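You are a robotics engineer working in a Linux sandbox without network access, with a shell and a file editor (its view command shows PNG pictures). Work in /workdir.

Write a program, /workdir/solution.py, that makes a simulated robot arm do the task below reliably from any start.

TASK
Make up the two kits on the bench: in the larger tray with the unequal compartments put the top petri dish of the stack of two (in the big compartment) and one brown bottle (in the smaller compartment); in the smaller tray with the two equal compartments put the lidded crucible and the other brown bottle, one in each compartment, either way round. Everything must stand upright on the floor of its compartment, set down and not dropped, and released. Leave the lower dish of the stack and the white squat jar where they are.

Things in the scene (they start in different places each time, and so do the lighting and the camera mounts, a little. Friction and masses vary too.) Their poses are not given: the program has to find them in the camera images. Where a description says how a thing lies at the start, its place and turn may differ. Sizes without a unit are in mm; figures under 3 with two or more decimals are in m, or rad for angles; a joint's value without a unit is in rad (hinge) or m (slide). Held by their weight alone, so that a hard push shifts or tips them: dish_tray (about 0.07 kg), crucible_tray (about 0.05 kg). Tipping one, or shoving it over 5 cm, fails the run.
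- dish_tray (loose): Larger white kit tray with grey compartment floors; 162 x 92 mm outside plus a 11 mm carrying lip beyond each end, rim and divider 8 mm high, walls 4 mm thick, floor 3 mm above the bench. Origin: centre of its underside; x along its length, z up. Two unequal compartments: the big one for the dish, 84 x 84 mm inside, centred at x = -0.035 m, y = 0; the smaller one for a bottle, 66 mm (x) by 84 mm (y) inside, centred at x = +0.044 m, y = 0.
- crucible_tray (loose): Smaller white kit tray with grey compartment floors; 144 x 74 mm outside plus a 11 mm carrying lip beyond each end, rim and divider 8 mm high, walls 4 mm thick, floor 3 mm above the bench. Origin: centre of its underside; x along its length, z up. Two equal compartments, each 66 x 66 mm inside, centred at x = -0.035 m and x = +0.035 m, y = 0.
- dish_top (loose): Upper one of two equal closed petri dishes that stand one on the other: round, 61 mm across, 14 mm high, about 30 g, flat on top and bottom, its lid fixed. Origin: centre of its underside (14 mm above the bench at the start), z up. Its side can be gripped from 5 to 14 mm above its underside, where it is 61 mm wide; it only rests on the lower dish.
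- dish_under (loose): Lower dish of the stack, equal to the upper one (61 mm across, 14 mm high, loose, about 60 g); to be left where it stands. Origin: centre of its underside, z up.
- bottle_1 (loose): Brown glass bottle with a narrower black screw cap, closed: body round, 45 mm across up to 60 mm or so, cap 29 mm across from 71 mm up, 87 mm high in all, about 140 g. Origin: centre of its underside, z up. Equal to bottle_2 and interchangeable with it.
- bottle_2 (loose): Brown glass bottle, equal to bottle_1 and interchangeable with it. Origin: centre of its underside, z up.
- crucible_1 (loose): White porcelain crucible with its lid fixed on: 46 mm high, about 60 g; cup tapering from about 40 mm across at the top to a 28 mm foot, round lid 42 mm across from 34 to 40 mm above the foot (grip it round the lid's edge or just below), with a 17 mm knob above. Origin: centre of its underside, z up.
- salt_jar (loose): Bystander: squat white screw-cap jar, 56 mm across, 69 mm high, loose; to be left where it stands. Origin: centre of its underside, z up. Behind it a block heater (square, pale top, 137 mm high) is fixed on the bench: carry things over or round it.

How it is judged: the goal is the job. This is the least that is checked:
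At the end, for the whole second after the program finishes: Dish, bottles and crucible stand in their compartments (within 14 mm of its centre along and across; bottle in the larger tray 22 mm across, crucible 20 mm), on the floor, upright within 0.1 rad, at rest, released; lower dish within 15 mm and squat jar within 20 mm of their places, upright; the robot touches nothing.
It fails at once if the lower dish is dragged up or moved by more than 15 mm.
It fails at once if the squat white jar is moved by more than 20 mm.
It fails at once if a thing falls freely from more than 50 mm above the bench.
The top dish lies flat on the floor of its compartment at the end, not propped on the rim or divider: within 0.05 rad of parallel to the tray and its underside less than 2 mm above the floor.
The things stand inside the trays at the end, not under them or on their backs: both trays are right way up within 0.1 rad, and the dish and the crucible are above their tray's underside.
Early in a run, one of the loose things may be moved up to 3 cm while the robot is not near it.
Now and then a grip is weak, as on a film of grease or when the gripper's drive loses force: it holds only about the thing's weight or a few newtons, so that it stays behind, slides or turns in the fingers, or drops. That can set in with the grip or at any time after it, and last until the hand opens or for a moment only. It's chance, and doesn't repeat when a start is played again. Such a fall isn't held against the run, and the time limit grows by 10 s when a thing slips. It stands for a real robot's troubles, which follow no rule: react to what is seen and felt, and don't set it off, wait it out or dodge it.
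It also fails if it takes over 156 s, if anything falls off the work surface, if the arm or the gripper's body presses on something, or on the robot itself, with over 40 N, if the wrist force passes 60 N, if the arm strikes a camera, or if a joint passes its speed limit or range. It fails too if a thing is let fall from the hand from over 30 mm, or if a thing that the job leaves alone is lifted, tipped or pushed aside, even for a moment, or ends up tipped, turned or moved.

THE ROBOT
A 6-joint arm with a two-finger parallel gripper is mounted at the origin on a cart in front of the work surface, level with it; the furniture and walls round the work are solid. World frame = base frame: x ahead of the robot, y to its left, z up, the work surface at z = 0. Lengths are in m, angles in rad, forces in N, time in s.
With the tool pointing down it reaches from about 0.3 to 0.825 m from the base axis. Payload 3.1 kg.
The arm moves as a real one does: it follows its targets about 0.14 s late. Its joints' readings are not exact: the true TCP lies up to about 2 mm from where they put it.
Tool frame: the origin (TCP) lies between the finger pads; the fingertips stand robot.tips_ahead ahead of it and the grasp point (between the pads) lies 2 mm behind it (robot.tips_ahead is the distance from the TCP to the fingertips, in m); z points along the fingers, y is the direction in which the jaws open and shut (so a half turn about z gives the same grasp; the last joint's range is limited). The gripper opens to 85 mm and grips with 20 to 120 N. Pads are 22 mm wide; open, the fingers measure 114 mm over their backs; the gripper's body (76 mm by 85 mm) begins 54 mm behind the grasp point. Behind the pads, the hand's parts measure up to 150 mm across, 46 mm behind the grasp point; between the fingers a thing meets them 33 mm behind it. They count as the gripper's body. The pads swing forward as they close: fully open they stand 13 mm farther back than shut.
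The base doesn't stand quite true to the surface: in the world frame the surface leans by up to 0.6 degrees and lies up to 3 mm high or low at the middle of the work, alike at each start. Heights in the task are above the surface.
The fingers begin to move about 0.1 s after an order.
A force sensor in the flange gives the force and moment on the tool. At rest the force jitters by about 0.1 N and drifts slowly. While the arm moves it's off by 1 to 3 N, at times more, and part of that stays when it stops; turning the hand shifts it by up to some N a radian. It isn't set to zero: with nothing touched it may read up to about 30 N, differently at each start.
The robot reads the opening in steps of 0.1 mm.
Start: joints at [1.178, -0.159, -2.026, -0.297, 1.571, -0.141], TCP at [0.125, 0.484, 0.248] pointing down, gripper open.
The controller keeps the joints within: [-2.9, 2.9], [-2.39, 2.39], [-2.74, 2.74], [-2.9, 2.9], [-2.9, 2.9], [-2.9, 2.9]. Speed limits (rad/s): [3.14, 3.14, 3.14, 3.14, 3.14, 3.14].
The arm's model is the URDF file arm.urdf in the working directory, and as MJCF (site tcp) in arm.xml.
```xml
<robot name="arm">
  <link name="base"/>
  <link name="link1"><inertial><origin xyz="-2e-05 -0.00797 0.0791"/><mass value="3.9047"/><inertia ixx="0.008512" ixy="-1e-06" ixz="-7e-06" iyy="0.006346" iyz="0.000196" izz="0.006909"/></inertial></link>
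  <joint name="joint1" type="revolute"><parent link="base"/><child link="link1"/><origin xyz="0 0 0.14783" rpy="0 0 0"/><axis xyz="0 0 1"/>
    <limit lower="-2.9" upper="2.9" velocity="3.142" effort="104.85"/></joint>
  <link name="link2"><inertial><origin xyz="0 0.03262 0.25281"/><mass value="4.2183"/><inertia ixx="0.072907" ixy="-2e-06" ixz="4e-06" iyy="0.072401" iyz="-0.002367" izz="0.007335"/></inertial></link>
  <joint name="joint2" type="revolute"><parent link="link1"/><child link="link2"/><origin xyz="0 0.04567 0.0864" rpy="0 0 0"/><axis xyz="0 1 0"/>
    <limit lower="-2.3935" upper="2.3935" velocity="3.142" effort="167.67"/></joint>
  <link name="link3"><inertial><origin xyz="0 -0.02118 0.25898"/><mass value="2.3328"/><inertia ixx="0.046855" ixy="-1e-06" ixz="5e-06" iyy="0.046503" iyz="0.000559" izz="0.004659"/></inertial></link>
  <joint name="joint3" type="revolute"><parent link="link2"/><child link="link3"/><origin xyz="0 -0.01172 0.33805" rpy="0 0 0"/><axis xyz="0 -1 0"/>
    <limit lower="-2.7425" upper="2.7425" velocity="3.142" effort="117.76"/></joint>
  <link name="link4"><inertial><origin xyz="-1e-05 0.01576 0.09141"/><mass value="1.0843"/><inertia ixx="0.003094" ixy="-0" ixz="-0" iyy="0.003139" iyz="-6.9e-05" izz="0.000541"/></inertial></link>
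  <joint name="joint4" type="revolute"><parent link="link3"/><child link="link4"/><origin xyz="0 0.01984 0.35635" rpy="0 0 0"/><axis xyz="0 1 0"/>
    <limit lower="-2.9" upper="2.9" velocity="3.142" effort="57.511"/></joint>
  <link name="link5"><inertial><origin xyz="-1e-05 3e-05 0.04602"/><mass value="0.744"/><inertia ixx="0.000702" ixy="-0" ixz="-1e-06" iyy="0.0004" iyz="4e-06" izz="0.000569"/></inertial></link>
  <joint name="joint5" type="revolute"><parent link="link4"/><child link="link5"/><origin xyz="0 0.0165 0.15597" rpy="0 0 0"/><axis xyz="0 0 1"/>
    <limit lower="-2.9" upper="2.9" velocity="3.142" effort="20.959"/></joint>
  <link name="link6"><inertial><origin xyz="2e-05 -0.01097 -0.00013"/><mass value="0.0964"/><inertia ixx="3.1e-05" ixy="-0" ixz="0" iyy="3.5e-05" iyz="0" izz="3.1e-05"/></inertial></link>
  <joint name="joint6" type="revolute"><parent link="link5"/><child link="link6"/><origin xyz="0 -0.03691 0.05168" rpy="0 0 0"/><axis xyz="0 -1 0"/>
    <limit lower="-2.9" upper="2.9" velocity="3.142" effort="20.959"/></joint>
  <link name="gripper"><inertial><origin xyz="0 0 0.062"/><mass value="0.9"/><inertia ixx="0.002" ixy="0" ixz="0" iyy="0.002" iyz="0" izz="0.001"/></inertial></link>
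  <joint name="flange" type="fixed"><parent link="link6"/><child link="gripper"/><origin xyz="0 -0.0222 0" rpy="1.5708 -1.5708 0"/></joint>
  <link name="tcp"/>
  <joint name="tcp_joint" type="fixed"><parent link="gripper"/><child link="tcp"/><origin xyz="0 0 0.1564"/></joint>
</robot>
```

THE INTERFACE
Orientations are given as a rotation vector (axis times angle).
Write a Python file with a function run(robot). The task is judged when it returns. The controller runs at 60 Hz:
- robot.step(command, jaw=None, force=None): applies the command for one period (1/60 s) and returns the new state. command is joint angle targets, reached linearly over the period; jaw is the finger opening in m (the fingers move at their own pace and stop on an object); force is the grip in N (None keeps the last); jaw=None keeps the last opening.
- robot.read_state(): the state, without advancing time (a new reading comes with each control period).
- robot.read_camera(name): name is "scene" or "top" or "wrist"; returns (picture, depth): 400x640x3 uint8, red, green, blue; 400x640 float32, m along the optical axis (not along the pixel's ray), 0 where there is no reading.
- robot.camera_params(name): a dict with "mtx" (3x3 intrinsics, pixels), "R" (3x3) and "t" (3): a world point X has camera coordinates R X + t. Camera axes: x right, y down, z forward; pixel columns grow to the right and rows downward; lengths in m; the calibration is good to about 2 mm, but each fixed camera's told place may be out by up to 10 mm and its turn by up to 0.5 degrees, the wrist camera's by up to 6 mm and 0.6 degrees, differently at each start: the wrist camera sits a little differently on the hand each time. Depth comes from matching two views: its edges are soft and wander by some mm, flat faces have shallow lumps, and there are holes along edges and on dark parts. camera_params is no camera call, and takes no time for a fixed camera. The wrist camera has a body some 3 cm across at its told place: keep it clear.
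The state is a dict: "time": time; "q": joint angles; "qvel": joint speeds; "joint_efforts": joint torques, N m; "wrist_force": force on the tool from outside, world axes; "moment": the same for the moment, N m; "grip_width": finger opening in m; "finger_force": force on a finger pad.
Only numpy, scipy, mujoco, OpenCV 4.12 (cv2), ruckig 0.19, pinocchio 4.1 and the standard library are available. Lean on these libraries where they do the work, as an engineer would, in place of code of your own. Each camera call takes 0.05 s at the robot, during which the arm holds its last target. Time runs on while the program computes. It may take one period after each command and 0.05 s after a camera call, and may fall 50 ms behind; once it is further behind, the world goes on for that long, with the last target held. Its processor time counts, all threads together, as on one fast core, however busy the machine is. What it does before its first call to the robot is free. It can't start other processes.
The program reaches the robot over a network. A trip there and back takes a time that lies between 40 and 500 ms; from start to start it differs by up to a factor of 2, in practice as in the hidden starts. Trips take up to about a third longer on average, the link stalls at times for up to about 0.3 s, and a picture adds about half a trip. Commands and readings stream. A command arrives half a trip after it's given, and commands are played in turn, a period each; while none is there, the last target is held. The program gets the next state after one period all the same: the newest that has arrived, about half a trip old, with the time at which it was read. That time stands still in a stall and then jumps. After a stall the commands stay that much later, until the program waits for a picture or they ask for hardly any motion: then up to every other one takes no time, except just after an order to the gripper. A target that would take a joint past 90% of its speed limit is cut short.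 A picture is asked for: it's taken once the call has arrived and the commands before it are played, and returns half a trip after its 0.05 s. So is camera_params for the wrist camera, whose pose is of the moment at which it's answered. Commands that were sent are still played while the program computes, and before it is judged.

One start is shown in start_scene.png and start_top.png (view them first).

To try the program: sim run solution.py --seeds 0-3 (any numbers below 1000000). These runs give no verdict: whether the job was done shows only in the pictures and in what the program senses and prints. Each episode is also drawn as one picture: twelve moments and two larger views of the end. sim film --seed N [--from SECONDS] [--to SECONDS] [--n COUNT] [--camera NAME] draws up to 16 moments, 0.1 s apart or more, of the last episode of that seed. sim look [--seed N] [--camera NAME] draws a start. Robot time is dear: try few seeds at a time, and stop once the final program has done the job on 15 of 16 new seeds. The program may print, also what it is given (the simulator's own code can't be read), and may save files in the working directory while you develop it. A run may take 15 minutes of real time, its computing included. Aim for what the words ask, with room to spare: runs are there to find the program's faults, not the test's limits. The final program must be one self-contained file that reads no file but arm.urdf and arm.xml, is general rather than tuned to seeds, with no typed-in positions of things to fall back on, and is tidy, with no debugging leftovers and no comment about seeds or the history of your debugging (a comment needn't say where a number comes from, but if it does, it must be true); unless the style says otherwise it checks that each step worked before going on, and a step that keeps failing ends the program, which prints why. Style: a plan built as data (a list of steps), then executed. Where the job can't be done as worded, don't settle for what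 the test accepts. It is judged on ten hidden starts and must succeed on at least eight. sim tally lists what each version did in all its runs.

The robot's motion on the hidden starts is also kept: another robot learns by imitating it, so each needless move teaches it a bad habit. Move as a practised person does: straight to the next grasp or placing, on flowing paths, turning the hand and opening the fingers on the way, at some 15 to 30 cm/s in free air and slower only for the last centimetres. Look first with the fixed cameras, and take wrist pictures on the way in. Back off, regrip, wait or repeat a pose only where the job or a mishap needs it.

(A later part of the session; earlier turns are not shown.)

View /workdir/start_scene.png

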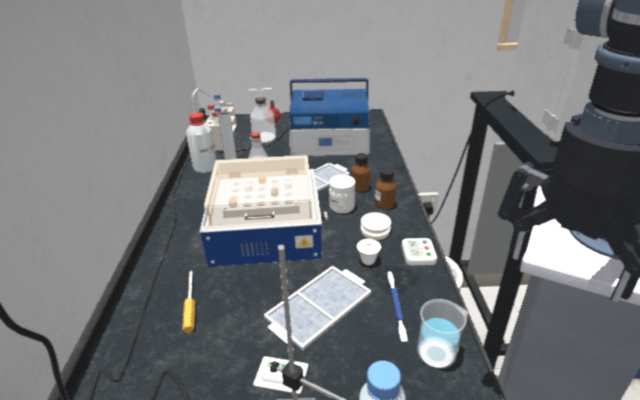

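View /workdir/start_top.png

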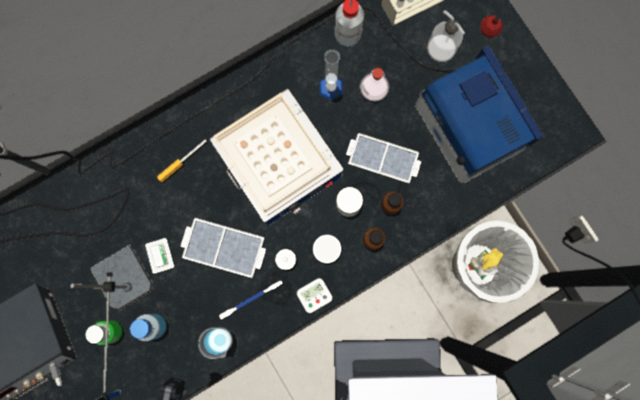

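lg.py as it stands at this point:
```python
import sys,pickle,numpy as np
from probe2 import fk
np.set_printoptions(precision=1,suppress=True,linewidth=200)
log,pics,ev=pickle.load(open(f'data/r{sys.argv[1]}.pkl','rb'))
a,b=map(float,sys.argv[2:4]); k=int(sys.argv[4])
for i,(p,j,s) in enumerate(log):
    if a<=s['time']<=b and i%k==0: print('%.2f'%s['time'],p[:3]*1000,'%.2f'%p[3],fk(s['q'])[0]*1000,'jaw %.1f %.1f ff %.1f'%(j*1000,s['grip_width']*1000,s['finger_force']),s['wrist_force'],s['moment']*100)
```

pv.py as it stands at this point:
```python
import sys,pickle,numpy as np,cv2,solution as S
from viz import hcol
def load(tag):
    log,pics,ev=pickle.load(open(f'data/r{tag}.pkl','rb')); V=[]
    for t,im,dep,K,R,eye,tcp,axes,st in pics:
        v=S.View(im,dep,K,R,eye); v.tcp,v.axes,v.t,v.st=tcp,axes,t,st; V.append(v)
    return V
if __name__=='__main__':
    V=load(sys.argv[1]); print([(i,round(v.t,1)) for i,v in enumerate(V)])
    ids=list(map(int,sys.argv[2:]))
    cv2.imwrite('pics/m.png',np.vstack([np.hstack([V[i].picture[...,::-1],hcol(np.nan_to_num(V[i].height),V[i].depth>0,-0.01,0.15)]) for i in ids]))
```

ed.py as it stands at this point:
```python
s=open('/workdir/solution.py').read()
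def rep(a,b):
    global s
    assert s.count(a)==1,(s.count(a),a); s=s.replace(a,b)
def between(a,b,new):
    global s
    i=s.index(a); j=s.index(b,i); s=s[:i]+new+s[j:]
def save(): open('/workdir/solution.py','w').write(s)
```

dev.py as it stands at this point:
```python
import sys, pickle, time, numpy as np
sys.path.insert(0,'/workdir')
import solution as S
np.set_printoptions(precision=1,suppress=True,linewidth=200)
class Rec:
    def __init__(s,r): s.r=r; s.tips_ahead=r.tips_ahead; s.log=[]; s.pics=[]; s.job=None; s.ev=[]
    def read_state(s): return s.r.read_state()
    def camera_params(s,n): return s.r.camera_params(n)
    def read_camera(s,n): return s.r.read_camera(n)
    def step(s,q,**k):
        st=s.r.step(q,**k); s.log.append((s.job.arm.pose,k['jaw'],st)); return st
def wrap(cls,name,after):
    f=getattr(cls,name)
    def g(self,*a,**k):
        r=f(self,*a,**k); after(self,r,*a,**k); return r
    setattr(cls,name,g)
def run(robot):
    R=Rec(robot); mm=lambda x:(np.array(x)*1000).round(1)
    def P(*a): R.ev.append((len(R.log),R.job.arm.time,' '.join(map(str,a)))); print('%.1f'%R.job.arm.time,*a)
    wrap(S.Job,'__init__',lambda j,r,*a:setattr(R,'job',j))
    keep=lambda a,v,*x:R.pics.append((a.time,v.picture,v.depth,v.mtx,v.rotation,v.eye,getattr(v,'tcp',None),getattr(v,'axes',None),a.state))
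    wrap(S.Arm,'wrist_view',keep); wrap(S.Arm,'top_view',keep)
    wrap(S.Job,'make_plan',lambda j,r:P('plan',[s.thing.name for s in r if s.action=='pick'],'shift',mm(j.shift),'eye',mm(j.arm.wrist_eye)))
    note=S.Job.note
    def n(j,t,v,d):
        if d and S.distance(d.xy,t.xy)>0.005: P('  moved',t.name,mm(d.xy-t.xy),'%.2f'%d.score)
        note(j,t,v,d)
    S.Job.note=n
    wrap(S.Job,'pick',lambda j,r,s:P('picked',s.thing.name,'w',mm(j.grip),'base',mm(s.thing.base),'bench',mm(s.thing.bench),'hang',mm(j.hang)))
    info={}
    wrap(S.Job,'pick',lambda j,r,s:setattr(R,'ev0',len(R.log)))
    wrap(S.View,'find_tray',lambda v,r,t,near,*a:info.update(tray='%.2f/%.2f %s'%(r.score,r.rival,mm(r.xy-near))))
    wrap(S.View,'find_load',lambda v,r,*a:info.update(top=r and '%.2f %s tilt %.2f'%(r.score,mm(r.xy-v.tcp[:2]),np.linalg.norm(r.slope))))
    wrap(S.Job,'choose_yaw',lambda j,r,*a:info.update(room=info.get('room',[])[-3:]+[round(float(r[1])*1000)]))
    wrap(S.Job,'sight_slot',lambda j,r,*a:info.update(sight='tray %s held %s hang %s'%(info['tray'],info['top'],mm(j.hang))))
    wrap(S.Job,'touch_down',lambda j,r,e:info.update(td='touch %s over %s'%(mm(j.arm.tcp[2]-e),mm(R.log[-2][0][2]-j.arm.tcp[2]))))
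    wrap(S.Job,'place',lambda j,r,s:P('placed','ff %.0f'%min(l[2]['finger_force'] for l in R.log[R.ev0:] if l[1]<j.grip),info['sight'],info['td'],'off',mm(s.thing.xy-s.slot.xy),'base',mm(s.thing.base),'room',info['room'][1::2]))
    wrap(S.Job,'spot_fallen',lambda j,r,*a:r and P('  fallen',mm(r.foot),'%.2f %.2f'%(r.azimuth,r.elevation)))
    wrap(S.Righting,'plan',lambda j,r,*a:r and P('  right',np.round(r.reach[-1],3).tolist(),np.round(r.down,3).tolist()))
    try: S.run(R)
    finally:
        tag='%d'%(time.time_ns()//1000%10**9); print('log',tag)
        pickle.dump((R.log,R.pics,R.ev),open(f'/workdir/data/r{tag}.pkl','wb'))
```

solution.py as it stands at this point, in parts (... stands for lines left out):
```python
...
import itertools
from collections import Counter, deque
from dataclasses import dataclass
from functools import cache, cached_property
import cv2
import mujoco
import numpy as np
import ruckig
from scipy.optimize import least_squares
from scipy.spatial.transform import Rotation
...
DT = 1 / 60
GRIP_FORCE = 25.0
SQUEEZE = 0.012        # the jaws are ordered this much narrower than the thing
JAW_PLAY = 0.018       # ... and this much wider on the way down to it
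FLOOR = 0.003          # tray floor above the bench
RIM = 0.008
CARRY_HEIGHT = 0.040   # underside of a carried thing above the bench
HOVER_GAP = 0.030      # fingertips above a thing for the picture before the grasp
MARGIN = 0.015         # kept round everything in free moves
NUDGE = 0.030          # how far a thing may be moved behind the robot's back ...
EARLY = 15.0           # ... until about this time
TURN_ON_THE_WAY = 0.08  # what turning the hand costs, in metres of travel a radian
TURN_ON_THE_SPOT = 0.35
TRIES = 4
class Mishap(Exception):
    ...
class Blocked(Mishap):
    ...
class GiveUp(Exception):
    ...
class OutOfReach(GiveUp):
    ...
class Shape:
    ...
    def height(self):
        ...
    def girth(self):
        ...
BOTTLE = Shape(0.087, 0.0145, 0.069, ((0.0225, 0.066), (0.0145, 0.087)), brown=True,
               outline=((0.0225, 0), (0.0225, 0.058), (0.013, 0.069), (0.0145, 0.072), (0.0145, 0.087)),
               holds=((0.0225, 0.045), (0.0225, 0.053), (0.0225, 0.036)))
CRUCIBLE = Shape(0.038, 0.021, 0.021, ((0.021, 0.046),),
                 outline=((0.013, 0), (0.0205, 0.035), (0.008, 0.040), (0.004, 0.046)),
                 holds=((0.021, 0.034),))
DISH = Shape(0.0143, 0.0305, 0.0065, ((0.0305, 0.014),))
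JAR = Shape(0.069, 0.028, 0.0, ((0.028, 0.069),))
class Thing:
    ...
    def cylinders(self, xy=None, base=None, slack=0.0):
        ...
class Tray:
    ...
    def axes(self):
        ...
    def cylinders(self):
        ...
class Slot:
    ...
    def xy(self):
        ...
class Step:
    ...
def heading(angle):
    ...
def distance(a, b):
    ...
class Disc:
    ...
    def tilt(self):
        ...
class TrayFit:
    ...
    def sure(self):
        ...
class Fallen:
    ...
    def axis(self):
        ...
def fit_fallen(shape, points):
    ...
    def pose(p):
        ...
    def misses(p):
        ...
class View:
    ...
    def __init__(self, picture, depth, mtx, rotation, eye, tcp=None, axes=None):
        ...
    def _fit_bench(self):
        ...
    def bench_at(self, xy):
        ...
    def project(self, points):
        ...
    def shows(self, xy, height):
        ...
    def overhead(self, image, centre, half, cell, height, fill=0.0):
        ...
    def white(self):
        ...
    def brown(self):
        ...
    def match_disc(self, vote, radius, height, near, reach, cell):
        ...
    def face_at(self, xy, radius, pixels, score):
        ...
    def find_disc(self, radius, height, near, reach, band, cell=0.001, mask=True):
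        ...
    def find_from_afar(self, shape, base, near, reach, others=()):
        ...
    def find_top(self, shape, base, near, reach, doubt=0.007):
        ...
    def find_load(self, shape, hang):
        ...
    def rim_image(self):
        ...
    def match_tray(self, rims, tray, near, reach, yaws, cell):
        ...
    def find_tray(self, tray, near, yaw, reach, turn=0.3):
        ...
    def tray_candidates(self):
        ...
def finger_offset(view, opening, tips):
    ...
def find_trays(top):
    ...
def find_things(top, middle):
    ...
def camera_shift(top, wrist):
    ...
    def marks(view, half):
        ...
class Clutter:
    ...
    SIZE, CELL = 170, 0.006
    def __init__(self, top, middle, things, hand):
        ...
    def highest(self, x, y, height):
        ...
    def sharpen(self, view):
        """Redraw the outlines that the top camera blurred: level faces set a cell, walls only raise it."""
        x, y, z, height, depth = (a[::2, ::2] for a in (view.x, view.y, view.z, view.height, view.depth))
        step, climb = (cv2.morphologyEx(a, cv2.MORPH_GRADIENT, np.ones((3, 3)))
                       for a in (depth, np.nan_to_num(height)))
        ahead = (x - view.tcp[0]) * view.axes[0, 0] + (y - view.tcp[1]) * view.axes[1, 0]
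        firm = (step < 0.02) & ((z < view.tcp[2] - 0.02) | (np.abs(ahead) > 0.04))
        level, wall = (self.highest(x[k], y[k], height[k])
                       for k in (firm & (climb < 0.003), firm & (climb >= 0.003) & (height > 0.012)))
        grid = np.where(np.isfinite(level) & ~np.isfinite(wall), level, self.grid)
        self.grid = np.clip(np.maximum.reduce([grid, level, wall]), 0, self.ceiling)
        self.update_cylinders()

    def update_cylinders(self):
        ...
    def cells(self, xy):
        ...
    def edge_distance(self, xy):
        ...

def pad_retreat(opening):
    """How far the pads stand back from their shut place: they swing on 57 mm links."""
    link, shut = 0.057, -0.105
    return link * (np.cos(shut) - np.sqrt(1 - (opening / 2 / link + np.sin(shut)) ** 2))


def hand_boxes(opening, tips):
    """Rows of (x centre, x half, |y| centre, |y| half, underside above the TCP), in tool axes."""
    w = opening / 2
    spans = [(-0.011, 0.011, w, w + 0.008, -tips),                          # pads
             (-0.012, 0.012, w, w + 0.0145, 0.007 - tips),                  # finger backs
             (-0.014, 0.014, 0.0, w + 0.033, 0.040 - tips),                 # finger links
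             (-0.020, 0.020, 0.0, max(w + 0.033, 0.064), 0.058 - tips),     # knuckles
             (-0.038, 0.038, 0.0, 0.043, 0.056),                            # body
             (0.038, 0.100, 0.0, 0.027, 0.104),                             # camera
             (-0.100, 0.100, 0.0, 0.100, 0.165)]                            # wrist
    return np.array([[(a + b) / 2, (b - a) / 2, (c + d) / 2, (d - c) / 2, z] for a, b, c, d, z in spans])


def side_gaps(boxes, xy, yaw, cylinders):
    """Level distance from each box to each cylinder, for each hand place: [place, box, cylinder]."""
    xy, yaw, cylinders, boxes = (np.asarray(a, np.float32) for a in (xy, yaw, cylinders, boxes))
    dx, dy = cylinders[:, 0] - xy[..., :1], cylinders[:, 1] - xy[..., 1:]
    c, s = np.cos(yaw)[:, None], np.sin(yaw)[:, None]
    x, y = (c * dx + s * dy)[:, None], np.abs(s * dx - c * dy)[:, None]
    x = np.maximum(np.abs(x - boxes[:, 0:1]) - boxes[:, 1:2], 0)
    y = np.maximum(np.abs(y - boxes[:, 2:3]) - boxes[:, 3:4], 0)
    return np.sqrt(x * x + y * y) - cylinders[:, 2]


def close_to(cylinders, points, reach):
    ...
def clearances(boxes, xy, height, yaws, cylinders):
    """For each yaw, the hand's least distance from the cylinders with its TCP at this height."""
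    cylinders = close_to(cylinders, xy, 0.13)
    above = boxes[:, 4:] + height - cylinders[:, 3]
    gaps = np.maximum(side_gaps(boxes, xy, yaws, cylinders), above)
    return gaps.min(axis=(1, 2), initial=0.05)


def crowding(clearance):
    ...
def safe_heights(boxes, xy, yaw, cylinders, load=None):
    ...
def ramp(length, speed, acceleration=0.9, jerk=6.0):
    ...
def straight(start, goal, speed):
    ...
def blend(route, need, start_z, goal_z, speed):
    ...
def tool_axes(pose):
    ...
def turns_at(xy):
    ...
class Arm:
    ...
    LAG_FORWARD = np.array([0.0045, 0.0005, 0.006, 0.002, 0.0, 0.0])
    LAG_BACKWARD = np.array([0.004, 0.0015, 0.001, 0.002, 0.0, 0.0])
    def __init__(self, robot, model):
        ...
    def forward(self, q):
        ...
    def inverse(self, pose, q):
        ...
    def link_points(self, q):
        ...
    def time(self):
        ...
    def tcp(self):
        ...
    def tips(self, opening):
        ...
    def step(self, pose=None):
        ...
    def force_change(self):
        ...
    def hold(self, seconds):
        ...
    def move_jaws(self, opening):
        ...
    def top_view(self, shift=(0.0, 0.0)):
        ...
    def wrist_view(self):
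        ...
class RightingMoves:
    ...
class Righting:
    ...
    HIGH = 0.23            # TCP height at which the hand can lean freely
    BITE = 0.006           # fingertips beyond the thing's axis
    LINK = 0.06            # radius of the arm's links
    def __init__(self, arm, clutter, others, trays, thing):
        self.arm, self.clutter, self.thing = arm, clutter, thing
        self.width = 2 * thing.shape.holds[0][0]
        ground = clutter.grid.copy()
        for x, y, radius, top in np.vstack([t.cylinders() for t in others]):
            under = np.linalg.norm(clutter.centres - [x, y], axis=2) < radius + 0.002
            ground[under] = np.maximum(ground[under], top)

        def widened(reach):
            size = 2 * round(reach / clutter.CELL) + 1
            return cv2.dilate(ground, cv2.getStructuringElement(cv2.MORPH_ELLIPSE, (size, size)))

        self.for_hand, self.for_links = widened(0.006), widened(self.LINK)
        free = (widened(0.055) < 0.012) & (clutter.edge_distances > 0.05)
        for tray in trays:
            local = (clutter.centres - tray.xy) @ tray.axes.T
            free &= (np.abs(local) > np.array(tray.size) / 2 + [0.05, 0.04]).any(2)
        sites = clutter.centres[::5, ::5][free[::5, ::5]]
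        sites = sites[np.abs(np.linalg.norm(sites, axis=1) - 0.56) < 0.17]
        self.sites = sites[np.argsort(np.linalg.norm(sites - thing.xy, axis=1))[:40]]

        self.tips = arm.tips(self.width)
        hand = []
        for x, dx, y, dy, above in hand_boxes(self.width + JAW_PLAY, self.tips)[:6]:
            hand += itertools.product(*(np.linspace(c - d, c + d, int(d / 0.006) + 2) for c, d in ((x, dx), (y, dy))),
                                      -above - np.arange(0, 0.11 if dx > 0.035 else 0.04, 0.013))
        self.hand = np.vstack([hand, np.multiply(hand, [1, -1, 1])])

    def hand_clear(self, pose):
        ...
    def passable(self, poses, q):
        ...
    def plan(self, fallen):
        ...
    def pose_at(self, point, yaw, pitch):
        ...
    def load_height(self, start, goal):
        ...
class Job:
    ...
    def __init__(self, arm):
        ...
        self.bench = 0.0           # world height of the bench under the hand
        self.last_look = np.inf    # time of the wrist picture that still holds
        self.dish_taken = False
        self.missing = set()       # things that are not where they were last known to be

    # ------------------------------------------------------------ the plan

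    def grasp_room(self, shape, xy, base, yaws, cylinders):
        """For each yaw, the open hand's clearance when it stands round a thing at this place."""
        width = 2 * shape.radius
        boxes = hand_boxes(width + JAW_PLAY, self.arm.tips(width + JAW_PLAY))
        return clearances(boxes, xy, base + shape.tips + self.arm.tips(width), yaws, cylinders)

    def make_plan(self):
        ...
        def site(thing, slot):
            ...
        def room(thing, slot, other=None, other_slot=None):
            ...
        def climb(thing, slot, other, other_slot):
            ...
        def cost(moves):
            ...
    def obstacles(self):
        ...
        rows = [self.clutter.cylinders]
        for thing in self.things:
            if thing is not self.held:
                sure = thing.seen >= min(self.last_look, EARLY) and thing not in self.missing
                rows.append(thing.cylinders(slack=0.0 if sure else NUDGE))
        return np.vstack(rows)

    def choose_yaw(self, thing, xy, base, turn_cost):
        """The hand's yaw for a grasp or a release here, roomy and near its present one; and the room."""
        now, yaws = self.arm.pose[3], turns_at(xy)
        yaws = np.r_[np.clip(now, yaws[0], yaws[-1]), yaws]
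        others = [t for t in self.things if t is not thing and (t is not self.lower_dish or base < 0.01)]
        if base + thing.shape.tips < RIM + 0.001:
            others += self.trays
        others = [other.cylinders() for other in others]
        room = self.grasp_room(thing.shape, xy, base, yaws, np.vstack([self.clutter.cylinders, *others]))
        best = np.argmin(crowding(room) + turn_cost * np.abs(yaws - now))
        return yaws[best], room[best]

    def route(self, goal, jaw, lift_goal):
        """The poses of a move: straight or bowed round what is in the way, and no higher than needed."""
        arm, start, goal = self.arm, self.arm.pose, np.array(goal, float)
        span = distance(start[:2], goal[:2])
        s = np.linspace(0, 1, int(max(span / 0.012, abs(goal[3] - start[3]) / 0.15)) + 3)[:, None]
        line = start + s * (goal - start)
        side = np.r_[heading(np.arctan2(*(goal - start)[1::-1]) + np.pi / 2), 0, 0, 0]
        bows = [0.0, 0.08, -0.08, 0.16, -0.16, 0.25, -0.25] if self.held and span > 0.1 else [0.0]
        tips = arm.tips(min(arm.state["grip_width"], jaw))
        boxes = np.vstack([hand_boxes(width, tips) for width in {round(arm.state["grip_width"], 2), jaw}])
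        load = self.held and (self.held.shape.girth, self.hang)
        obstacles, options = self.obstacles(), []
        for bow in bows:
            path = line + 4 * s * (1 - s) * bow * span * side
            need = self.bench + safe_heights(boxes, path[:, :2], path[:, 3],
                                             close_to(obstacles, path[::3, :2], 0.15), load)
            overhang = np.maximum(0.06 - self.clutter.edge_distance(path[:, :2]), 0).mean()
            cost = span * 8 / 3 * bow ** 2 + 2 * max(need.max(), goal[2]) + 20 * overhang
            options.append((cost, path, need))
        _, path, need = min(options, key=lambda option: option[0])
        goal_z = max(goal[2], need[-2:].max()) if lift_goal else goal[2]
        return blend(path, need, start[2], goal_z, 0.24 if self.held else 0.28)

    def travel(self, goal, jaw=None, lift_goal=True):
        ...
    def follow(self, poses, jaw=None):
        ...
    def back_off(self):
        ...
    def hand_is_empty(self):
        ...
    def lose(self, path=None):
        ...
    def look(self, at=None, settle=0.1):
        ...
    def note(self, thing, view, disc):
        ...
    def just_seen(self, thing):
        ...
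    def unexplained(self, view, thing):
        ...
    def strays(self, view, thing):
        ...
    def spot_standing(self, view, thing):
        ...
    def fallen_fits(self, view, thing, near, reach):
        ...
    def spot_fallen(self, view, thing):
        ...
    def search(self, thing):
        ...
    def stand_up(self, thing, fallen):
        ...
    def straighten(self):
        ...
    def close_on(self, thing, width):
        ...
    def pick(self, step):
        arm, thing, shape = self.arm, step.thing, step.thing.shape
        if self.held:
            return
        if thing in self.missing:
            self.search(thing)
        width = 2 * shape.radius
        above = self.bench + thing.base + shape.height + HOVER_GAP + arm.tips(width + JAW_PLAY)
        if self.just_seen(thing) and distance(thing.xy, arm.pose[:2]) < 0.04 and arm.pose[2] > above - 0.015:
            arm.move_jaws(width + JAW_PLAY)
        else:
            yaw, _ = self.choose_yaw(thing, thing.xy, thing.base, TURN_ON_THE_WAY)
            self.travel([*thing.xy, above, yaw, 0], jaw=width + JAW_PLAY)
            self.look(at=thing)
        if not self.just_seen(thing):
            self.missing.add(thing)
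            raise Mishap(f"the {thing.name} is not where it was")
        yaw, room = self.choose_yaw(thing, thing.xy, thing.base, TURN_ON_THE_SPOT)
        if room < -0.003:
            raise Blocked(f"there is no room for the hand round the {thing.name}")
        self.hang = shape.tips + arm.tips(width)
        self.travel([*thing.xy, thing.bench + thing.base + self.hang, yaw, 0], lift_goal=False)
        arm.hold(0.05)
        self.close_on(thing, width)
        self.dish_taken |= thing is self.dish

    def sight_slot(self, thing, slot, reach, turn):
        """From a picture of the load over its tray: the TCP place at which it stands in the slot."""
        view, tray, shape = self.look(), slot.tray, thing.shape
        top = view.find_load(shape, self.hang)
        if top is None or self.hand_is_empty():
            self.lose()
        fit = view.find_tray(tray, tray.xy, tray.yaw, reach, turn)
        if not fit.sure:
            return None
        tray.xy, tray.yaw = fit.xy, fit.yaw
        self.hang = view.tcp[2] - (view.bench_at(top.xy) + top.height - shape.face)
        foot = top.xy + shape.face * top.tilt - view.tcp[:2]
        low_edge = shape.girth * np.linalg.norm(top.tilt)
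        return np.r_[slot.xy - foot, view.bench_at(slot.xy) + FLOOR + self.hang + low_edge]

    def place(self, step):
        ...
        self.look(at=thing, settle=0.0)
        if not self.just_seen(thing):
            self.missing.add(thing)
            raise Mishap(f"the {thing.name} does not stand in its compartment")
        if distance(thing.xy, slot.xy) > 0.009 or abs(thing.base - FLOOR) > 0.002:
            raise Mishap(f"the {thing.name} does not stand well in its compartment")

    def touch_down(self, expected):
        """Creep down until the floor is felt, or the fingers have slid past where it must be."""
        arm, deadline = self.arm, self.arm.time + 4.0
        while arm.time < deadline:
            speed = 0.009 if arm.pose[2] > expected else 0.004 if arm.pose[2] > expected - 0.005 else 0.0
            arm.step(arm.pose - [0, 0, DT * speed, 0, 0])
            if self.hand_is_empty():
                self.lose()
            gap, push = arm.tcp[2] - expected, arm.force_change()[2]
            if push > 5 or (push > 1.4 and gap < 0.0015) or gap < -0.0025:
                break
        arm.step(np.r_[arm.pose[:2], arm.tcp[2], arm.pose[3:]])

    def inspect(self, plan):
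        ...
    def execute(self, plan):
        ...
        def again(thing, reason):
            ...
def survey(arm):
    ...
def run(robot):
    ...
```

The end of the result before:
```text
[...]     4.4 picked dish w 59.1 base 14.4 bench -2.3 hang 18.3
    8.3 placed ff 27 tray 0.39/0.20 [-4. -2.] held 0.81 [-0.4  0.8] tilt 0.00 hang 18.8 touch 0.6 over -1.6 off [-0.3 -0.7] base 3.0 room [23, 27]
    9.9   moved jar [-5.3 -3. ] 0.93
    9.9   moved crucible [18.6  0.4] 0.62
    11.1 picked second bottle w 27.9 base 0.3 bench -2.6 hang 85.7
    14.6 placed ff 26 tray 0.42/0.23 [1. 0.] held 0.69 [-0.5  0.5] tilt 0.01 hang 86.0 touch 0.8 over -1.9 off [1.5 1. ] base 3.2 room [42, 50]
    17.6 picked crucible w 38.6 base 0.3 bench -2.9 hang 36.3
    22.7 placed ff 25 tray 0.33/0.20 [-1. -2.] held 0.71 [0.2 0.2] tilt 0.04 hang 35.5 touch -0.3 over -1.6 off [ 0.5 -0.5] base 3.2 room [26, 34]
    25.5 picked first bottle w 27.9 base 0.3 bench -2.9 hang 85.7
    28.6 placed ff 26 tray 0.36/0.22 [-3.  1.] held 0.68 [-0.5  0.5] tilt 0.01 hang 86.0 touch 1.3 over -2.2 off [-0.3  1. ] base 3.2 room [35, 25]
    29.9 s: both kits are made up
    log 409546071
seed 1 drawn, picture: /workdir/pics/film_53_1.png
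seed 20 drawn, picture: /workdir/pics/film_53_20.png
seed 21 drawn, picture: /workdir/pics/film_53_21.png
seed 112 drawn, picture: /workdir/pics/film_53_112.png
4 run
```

```bash
cd /workdir; python lg.py 409546071 27.3 28.5 3 | cut -c1-130; python - <<'E'
import pickle,numpy as np
for tag in '409546071 415299419 413717665 401739494'.split():
    log,_,_=pickle.load(open(f'data/r{tag}.pkl','rb')); o=[]
    for i in range(1,len(log)):
        if log[i][1]-log[i-1][1]>0.02 and log[i][2]['finger_force']>5:
            F=np.array([l[2]['wrist_force'][2] for l in log[i-30:i+12]]); o.append(round(F[26:].max()-np.median(F[:18]),1))
    print(tag,o)
E
python pv.py 401739494 8 11 >/dev/null; cp pics/m.png pics/m2.png; python pv.py 413717665 11 8
```

View /workdir/pics/m2.png

View /workdir/pics/m.png

```text
27.33 [441.8 385.8  98.6] 2.29 [443.2 386.7 121.9] jaw 17.0 27.9 ff 25.8 [-12.9  10.2  -2.9] [-24.  -21.  -43.6]
27.38 [441.8 385.8  93.7] 2.29 [443.5 388.  120.8] jaw 17.0 27.9 ff 25.8 [-12.5  10.3  -1.2] [-19.  -27.9 -41.2]
27.43 [441.8 385.8  90.2] 2.29 [443.3 388.6 117.2] jaw 17.0 27.9 ff 25.8 [-12.6  11.   -1.2] [-14.2 -25.  -41.6]
27.48 [441.8 385.8  88.5] 2.29 [442.8 388.  111.2] jaw 17.0 27.9 ff 25.8 [-12.   11.9  -2.5] [-19.5 -26.8 -42.4]
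27.53 [441.8 385.8  88. ] 2.29 [442.1 387.4 104.7] jaw 17.0 27.9 ff 25.8 [-12.7  11.4  -2.8] [-22.7 -23.5 -41.6]
27.58 [441.8 385.8  87.8] 2.29 [441.8 387.2  99. ] jaw 17.0 27.9 ff 25.8 [-13.2  11.2  -2.8] [-19.8 -25.6 -42.7]
27.63 [441.8 385.8  87.4] 2.29 [441.6 387.   94.3] jaw 17.0 27.9 ff 25.8 [-13.   11.3  -3.3] [-20.  -26.9 -44.1]
27.68 [441.8 385.8  86.9] 2.29 [441.4 386.7  91. ] jaw 17.0 27.9 ff 25.8 [-12.9  11.7  -2.4] [-21.8 -25.7 -41.4]
27.73 [441.8 385.8  86.5] 2.29 [441.4 386.6  89.3] jaw 17.0 27.9 ff 25.8 [-11.8  11.3  -2.9] [-22.7 -23.7 -39.7]
27.78 [441.8 385.8  86. ] 2.29 [441.6 386.8  88.7] jaw 17.0 27.9 ff 25.8 [-12.2  11.7  -2.5] [-22.5 -24.5 -40.9]
27.83 [441.8 385.8  85.8] 2.29 [441.8 386.8  88.4] jaw 17.0 27.9 ff 25.8 [-12.7  11.4  -1.7] [-20.3 -26.6 -43. ]
27.88 [441.8 385.8  85.6] 2.29 [441.8 386.8  87.9] jaw 17.0 27.9 ff 25.8 [-12.7  11.4  -2.1] [-21.7 -26.2 -42.4]
27.93 [441.8 385.8  85.4] 2.29 [441.7 386.7  87.4] jaw 17.0 27.9 ff 25.8 [-12.4  11.1  -2.7] [-19.9 -26.  -41.5]
27.98 [441.8 385.8  85.2] 2.29 [441.9 386.8  87.3] jaw 17.0 27.9 ff 25.9 [-12.7  11.6  -1.6] [-21.  -25.2 -41.7]
28.03 [441.8 385.8  87.2] 2.29 [442.  386.9  87.2] jaw 40.9 27.9 ff 26.1 [-13.2  11.1   0.9] [-30.1 -13.5 -41.4]
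28.08 [441.8 385.8  87.2] 2.29 [442.2 387.   87.2] jaw 40.9 27.9 ff 26.3 [-13.4  10.5   2.5] [-34.2  -6.2 -42.2]
28.13 [441.8 385.8  87.2] 2.29 [442.2 387.1  87.2] jaw 40.9 27.9 ff 26.4 [-13.3  10.7   3.8] [-39.3   0.6 -41. ]
28.18 [441.8 385.8  87.2] 2.29 [442.3 387.1  87.2] jaw 40.9 27.9 ff 26.5 [-13.6  10.8   4.5] [-41.1   3.9 -41.9]
28.23 [441.8 385.8  87.2] 2.29 [442.3 387.1  87.2] jaw 40.9 27.9 ff 26.5 [-13.2  10.5   4.6] [-40.5   3.2 -40.2]
28.28 [441.8 385.8  87.2] 2.29 [441.9 386.9  86.5] jaw 40.9 32.5 ff 0.0 [-12.3  11.4  -1.6] [-18.9 -24.5 -40.2]
28.33 [441.8 385.8  87.2] 2.29 [441.9 386.8  86.4] jaw 40.9 39.6 ff 0.0 [-12.   11.7  -1.8] [-20.3 -25.4 -40.7]
409546071 [np.float64(8.2), np.float64(6.2), np.float64(4.8), np.float64(7.5)]
415299419 [np.float64(4.3), np.float64(6.0), np.float64(8.0), np.float64(5.4)]
413717665 [np.float64(4.8), np.float64(5.4), np.float64(5.5), np.float64(6.5)]
401739494 [np.float64(9.7), np.float64(6.3), np.float64(6.7)]
[(0, 0.2), (1, 0.4), (2, 3.7), (3, 6.4), (4, 8.1), (5, 9.4), (6, 12.3), (7, 14.0), (8, 15.9), (9, 17.4), (10, 20.8), (11, 22.7), (12, 24.6), (13, 28.3), (14, 30.0), (15, 31.3), (16, 31.5)]
```

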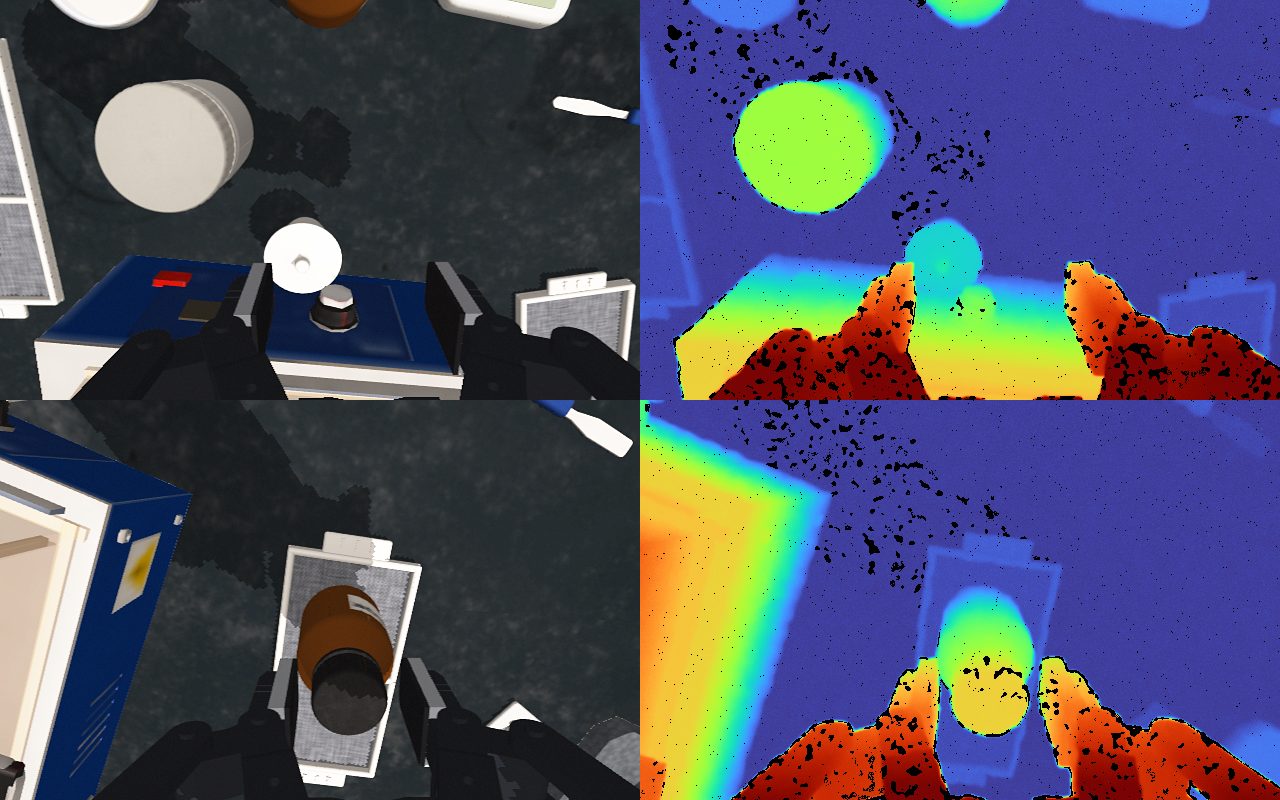

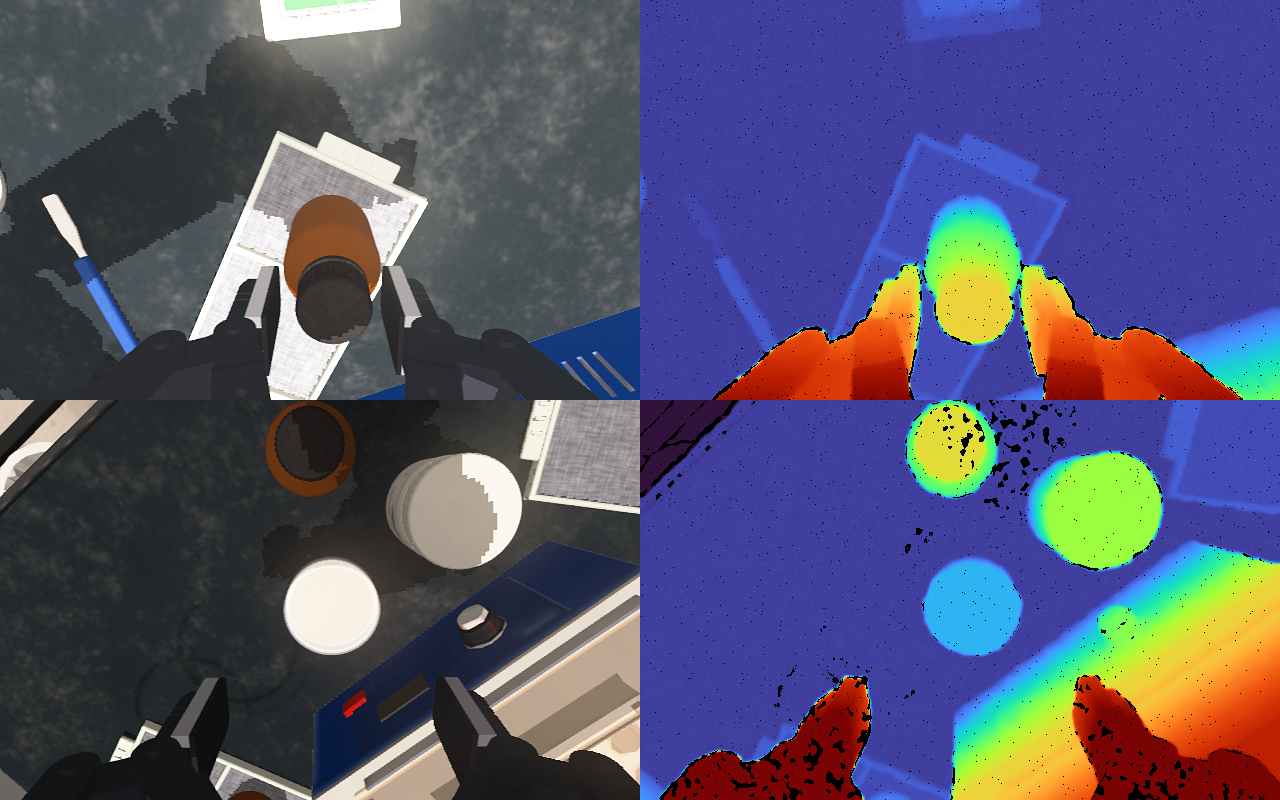

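```bash
cd /workdir; python - <<'E'
from ed import *
between("def hand_boxes(","def side_gaps",'''def hand_parts(opening, tips):
    """Rows of (x from, x to, |y| from, |y| to, from, to behind the TCP), in tool axes."""
    w = opening / 2
    return np.array([(-0.011, 0.011, w, w + 0.008, -tips, 0.007 - tips),                   # pads
                     (-0.012, 0.012, w, w + 0.0145, 0.007 - tips, 0.040 - tips),           # finger backs
                     (-0.014, 0.014, 0.0, w + 0.033, 0.040 - tips, 0.058 - tips),          # finger links
                     (-0.020, 0.020, 0.0, max(w + 0.033, 0.064), 0.058 - tips, 0.085),     # knuckles
                     (-0.038, 0.038, 0.0, 0.043, 0.056, 0.165),                            # body
                     (0.038, 0.100, 0.0, 0.027, 0.104, 0.150),                             # camera
                     (-0.090, 0.090, 0.0, 0.090, 0.170, 0.200)])                           # wrist


def hand_boxes(opening, tips, pitch=0.0):
    """Upright boxes round the hand: (x centre, x half, |y| centre, |y| half, underside above the TCP)."""
    boxes = []
    for x0, x1, y0, y1, low, high in hand_parts(opening, tips):
        for levels in itertools.pairwise(np.linspace(low, high, 2 + int(abs(pitch) * (high - low) / 0.012))):
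            x, back = np.array(list(itertools.product((x0, x1), levels))).T
            level, up = x * np.cos(pitch) - back * np.sin(pitch), back * np.cos(pitch) + x * np.sin(pitch)
            boxes.append([level.mean(), np.ptp(level) / 2, (y0 + y1) / 2, (y1 - y0) / 2, up.min()])
    return np.array(boxes)


''')
between("        hand = []\n","        self.hand = np.vstack",'''        hand = []
        for x0, x1, y0, y1, low, high in hand_parts(self.width + JAW_PLAY, self.tips)[:-1]:
            hand += itertools.product(*(np.linspace(a, b, int(abs(b - a) / 0.012) + 2)
                                        for a, b in ((x0, x1), (y0, y1), (-low, -high))))
''')
rep("cylinders = close_to(cylinders, xy, 0.13)","cylinders = close_to(cylinders, xy, np.abs(boxes[:, :2]).sum(1).max() + 0.03)")
rep("def grasp_room(self, shape, xy, base, yaws, cylinders):","def grasp_room(self, shape, xy, base, yaws, cylinders, pitch=0.0):")
rep("self.arm.tips(width + JAW_PLAY))\n        return clearances","self.arm.tips(width + JAW_PLAY), pitch)\n        return clearances")
between("    def choose_yaw(","    def route(",'''    def choose_turn(self, thing, xy, base, turn_cost):
        """(yaw, pitch, room) for a grasp or a release: roomy, near the present turn, upright if it can be."""
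        (yaw, pitch), yaws = self.arm.pose[3:], turns_at(xy)
        yaws = np.r_[np.clip(yaw, yaws[0], yaws[-1]), yaws]
        others = [t for t in self.things if t is not thing and (t is not self.lower_dish or base < 0.01)]
        if base + thing.shape.tips - bool(self.held) * 0.011 * abs(pitch) < RIM + 0.001:
            others += self.trays
        cylinders = np.vstack([self.clutter.cylinders] + [other.cylinders() for other in others])

        def best(lean):
            room = self.grasp_room(thing.shape, xy, base, yaws, cylinders, lean)
            cost = crowding(room) + turn_cost * (np.abs(yaws - yaw) + abs(lean - pitch)) + 0.8 * abs(lean)
            return cost.min(), yaws[cost.argmin()], lean, room[cost.argmin()]

        choice = best(pitch if self.held else 0.0)
        if not self.held and (choice[3] < TIGHT or pitch):
            choice = min(choice, *(best(lean) for lean in LEANS))
        return choice[1:]

''')
rep("TRIES = 4\n","TIGHT = 0.010          # with less room than this ...\nLEANS = (0.2, -0.2, 0.36, -0.36)   # ... the hand may lean away from what is in its way\nTRIES = 4\n")
rep('''        boxes = np.vstack([hand_boxes(width, tips) for width in {round(arm.state["grip_width"], 2), jaw}])
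''','''        widths = {jaw} if self.held else {arm.jaw, jaw}
        boxes = np.vstack([hand_boxes(width, tips, pitch) for width in widths for pitch in {start[4], goal[4]}])
''')
rep("close_to(obstacles, path[::3, :2], 0.15)","close_to(obstacles, path[::3, :2], 0.15 + 0.1 * bool(goal[4] or start[4]))")
rep('''            yaw, _ = self.choose_yaw(thing, thing.xy, thing.base, TURN_ON_THE_WAY)
            self.travel([*thing.xy, above, yaw, 0], jaw=width + JAW_PLAY)
''','''            *turn, _ = self.choose_turn(thing, thing.xy, thing.base, TURN_ON_THE_WAY)
            self.travel([*thing.xy, above, *turn], jaw=width + JAW_PLAY)
''')
rep("yaw, room = self.choose_yaw(thing, thing.xy, thing.base, TURN_ON_THE_SPOT)","*turn, room = self.choose_turn(thing, thing.xy, thing.base, TURN_ON_THE_SPOT)")
rep("thing.bench + thing.base + self.hang, yaw, 0], lift_goal","thing.bench + thing.base + self.hang, *turn], lift_goal")
rep("if room < -0.003:","if room < 0:")
between("    def sight_slot(","    def touch_down(",'''    def sight_tray(self, thing, slot, reach, turn):
        """Find the tray, and the load in the hand; returns the load's foot as seen from the TCP."""
        view, tray, shape = self.look(), slot.tray, thing.shape
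        top = view.find_load(shape, self.hang)
        if top is None or self.hand_is_empty():
            self.lose()
        fit = view.find_tray(tray, tray.xy, tray.yaw, reach, turn)
        if not fit.sure:
            return None
        tray.xy, tray.yaw = fit.xy, fit.yaw
        thing.bench = view.bench_at(slot.xy)
        self.hang = view.tcp[2] - (view.bench_at(top.xy) + top.height - shape.face)
        low_edge = shape.girth * np.linalg.norm(top.tilt)
        return np.r_[top.xy + shape.face * top.tilt - view.tcp[:2], -self.hang - low_edge]

    def choose_spot(self, thing, slot):
        """(xy, yaw, pitch, room): the compartment's centre, or a little aside if that is tight."""
        options = [(slot.xy, *self.choose_turn(thing, slot.xy, FLOOR, TURN_ON_THE_SPOT))]
        if options[0][3] < TIGHT / 2:
            spots = slot.xy + 0.005 * np.vstack([slot.tray.axes, -slot.tray.axes])
            options += [(xy, *self.choose_turn(thing, xy, FLOOR, TURN_ON_THE_SPOT)) for xy in spots]
        return max(options, key=lambda option: option[3] - 0.3 * distance(option[0], slot.xy))

    def place(self, step):
        arm, thing, slot = self.arm, step.thing, step.slot
        *turn, _ = self.choose_turn(thing, slot.xy, FLOOR, TURN_ON_THE_WAY)
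        for height, reach, twist in ((CARRY_HEIGHT, NUDGE + 0.012, 0.3), (2.5 * CARRY_HEIGHT, 0.07, 0.8)):
            self.travel([*slot.xy, self.bench + height + self.hang, *turn])
            foot = self.sight_tray(thing, slot, reach, twist)
            if foot is not None:
                break
        else:
            raise Mishap(f"the {slot.tray.name} is not where it was")
        spot, yaw, pitch, room = self.choose_spot(thing, slot)
        if room < -0.004:
            raise Mishap(f"there is no room for the hand over the {slot.tray.name}")
        goal = np.r_[spot, thing.bench + FLOOR] - Rotation.from_euler("z", yaw - arm.pose[3]).apply(foot)
        self.travel([*goal[:2], goal[2] + 0.0025, yaw, pitch], lift_goal=False)
        self.touch_down(goal[2])
        self.held, thing.xy, thing.base = None, spot, FLOOR
        arm.move_jaws(self.grip + 0.013)
        self.look(at=thing, settle=0.0)
        if not self.just_seen(thing):
            self.missing.add(thing)
            raise Mishap(f"the {thing.name} does not stand in its compartment")
        if distance(thing.xy, slot.xy) > 0.009 or abs(thing.base - FLOOR) > 0.002:
            raise Mishap(f"the {thing.name} does not stand well in its compartment")

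''')
rep("(push > 1.4 and gap < 0.0015)","(push > 1.4 and gap < 0.002)")
rep('''        ahead = (x - view.tcp[0]) * view.axes[0, 0] + (y - view.tcp[1]) * view.axes[1, 0]
        firm = (step < 0.02) & ((z < view.tcp[2] - 0.02) | (np.abs(ahead) > 0.04))
''','''        in_tool = (np.stack([x, y, z], -1) - view.tcp) @ view.axes
        firm = (step < 0.02) & ((in_tool[..., 2] > 0.025) | (np.abs(in_tool[..., 0]) > 0.04))
''')
save()
s=open('dev.py').read().replace("'choose_yaw'","'choose_turn'").replace("float(r[1])*1000","float(r[2])*1000").replace("'sight_slot'","'sight_tray'").replace("info['room'][1::2]","info['room'],'pitch',j.arm.pose[4]")
open('dev.py','w').write(s)
E
sim run dev.py --seeds 1,112 | cut -c1-190
```

```text
seed 1: ran (34.23 s, 0.41 s of it while the program computed)
  peaks (forces smoothed over 0.04 s; joint_speed as a share of its limit): {'wrist_N': 6.0, 'joint_speed': 0.73}
  printed:
    0.4 plan ['crucible', 'second bottle', 'dish', 'first bottle'] shift [  7.7 -10.2] eye [  80.1   -2.8 -124.3]
    4.8 picked crucible w 38.7 base -0.0 bench -1.8 hang 36.3
    6.4   moved second bottle [-1.  -6.5] 0.91
    8.2 placed ff 25 tray 0.39/0.22 [-2. -5.] held 0.70 [-0.1  1.1] tilt 0.02 hang 36.8 touch 0.0 over -1.6 off [ 0.7 -0.9] base 2.9 room [50, 50, 23, 21] pitch 0.0
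    9.6   moved dish [ 0.4 -5.3] 0.74
    10.7 picked second bottle w 27.9 base -0.2 bench -1.5 hang 85.7
    14.2 placed ff 26 tray 0.30/0.18 [0. 2.] held 0.66 [-0.2  0.8] tilt 0.01 hang 86.7 touch 1.0 over -2.1 off [0.7 0.7] base 2.7 room [38, 35, 25, 25] pitch 0.0
    16.1 s: there is no room for the hand round the dish; trying again
    18.8 picked first bottle w 27.9 base -0.3 bench -1.2 hang 85.7
    23.0 placed ff 26 tray 0.29/0.18 [ -9. -21.] held 0.68 [-0.2  1.4] tilt 0.02 hang 86.7 touch -0.2 over -1.5 off [0.5 0.5] base 2.7 room [23, 23, 50, 50] pitch 0.0
    26.5 picked dish w 59.3 base 14.1 bench -2.2 hang 18.3
    31.1 placed ff 27 tray 0.32/0.19 [-2. -1.] held 0.79 [0.7 0.7] tilt 0.00 hang 17.4 touch 1.2 over -2.3 off [1.9 5.5] base 2.9 room [5, 3, 3, 3] pitch 0.36
    32.8 s: both kits are made up
    log 562233772
seed 112: ran (69.37 s, 1.28 s of it while the program computed)
  peaks (forces smoothed over 0.04 s; joint_speed as a share of its limit): {'wrist_N': 12.94, 'joint_speed': 0.68}
  printed:
    0.6 plan ['dish', 'second bottle', 'crucible', 'first bottle'] shift [ 0.  -5.3] eye [  77.1  -10.  -124.8]
    3.6   moved jar [-1.8 -7.4] 0.64
    3.6   moved first bottle [-1.6 -5.8] 0.90
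    4.9 picked dish w 59.1 base 14.3 bench -2.1 hang 18.3
    8.5 placed ff 27 tray 0.39/0.23 [-2. -4.] held 0.81 [ 0.  -1.3] tilt 0.00 hang 18.7 touch 1.2 over -2.1 off [-0.3 -1.3] base 3.0 room [27, 24, 39, 41] pitch 0.0
    10.2   moved second bottle [-2.2 -7.6] 0.89
    11.3 picked second bottle w 27.9 base 0.1 bench -2.4 hang 85.7
    15.1 placed ff 26 tray 0.31/0.18 [ 1. -4.] held 0.70 [0.3 1.3] tilt 0.01 hang 85.5 touch 0.7 over -2.1 off [ 0.5 -1.5] base 3.1 room [50, 50, 48, 43] pitch 0.0
    17.4   moved crucible [27.1 -0.4] 0.72
    19.7 picked crucible w 38.7 base 0.3 bench -3.3 hang 36.3
    26.7 s: the crucible does not stand in its compartment; trying again
    28.8   fallen [525.3 490.1  19.9] 0.63 0.17
    30.1   fallen [524.7 489.7  20.1] 0.61 0.16
    30.1   right [0.552, 0.509, 0.032, 0.608, -0.0] [0.436, 0.539, 0.028, 0.608, -0.162]
    30.1 s: standing the fallen crucible up
    40.2   fallen [406.2 516.   11. ] 0.58 0.23
    40.9   fallen [407.3 516.   11.3] 0.57 0.23
    40.9   right [0.439, 0.536, 0.026, 0.566, -0.436] [0.382, 0.507, 0.038, 3.009, 0.903]
    40.9 s: standing the fallen crucible up
    55.9 picked crucible w 38.7 base 0.1 bench -2.5 hang 36.3
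    59.0 placed ff 25 tray 0.45/0.25 [-3.  1.] held 0.71 [-1.5  0. ] tilt 0.04 hang 36.0 touch 4.4 over -4.6 off [1.  4.5] base 3.1 room [26, 26, 50, 50] pitch 0.0
    62.5 picked first bottle w 27.9 base 0.1 bench -2.8 hang 85.7
    66.4 placed ff 27 tray 0.32/0.21 [ 4. -3.] held 0.69 [ 1.3 -0.3] tilt 0.02 hang 85.0 touch 0.9 over -2.0 off [ 0.5 -0.5] base 3.2 room [50, 50, 25, 25] pitch 0.0
    67.8 s: both kits are made up
    log 627898218
seed 1 drawn, picture: /workdir/pics/film_55_1.png
seed 112 drawn, picture: /workdir/pics/film_55_112.png
2 run
```

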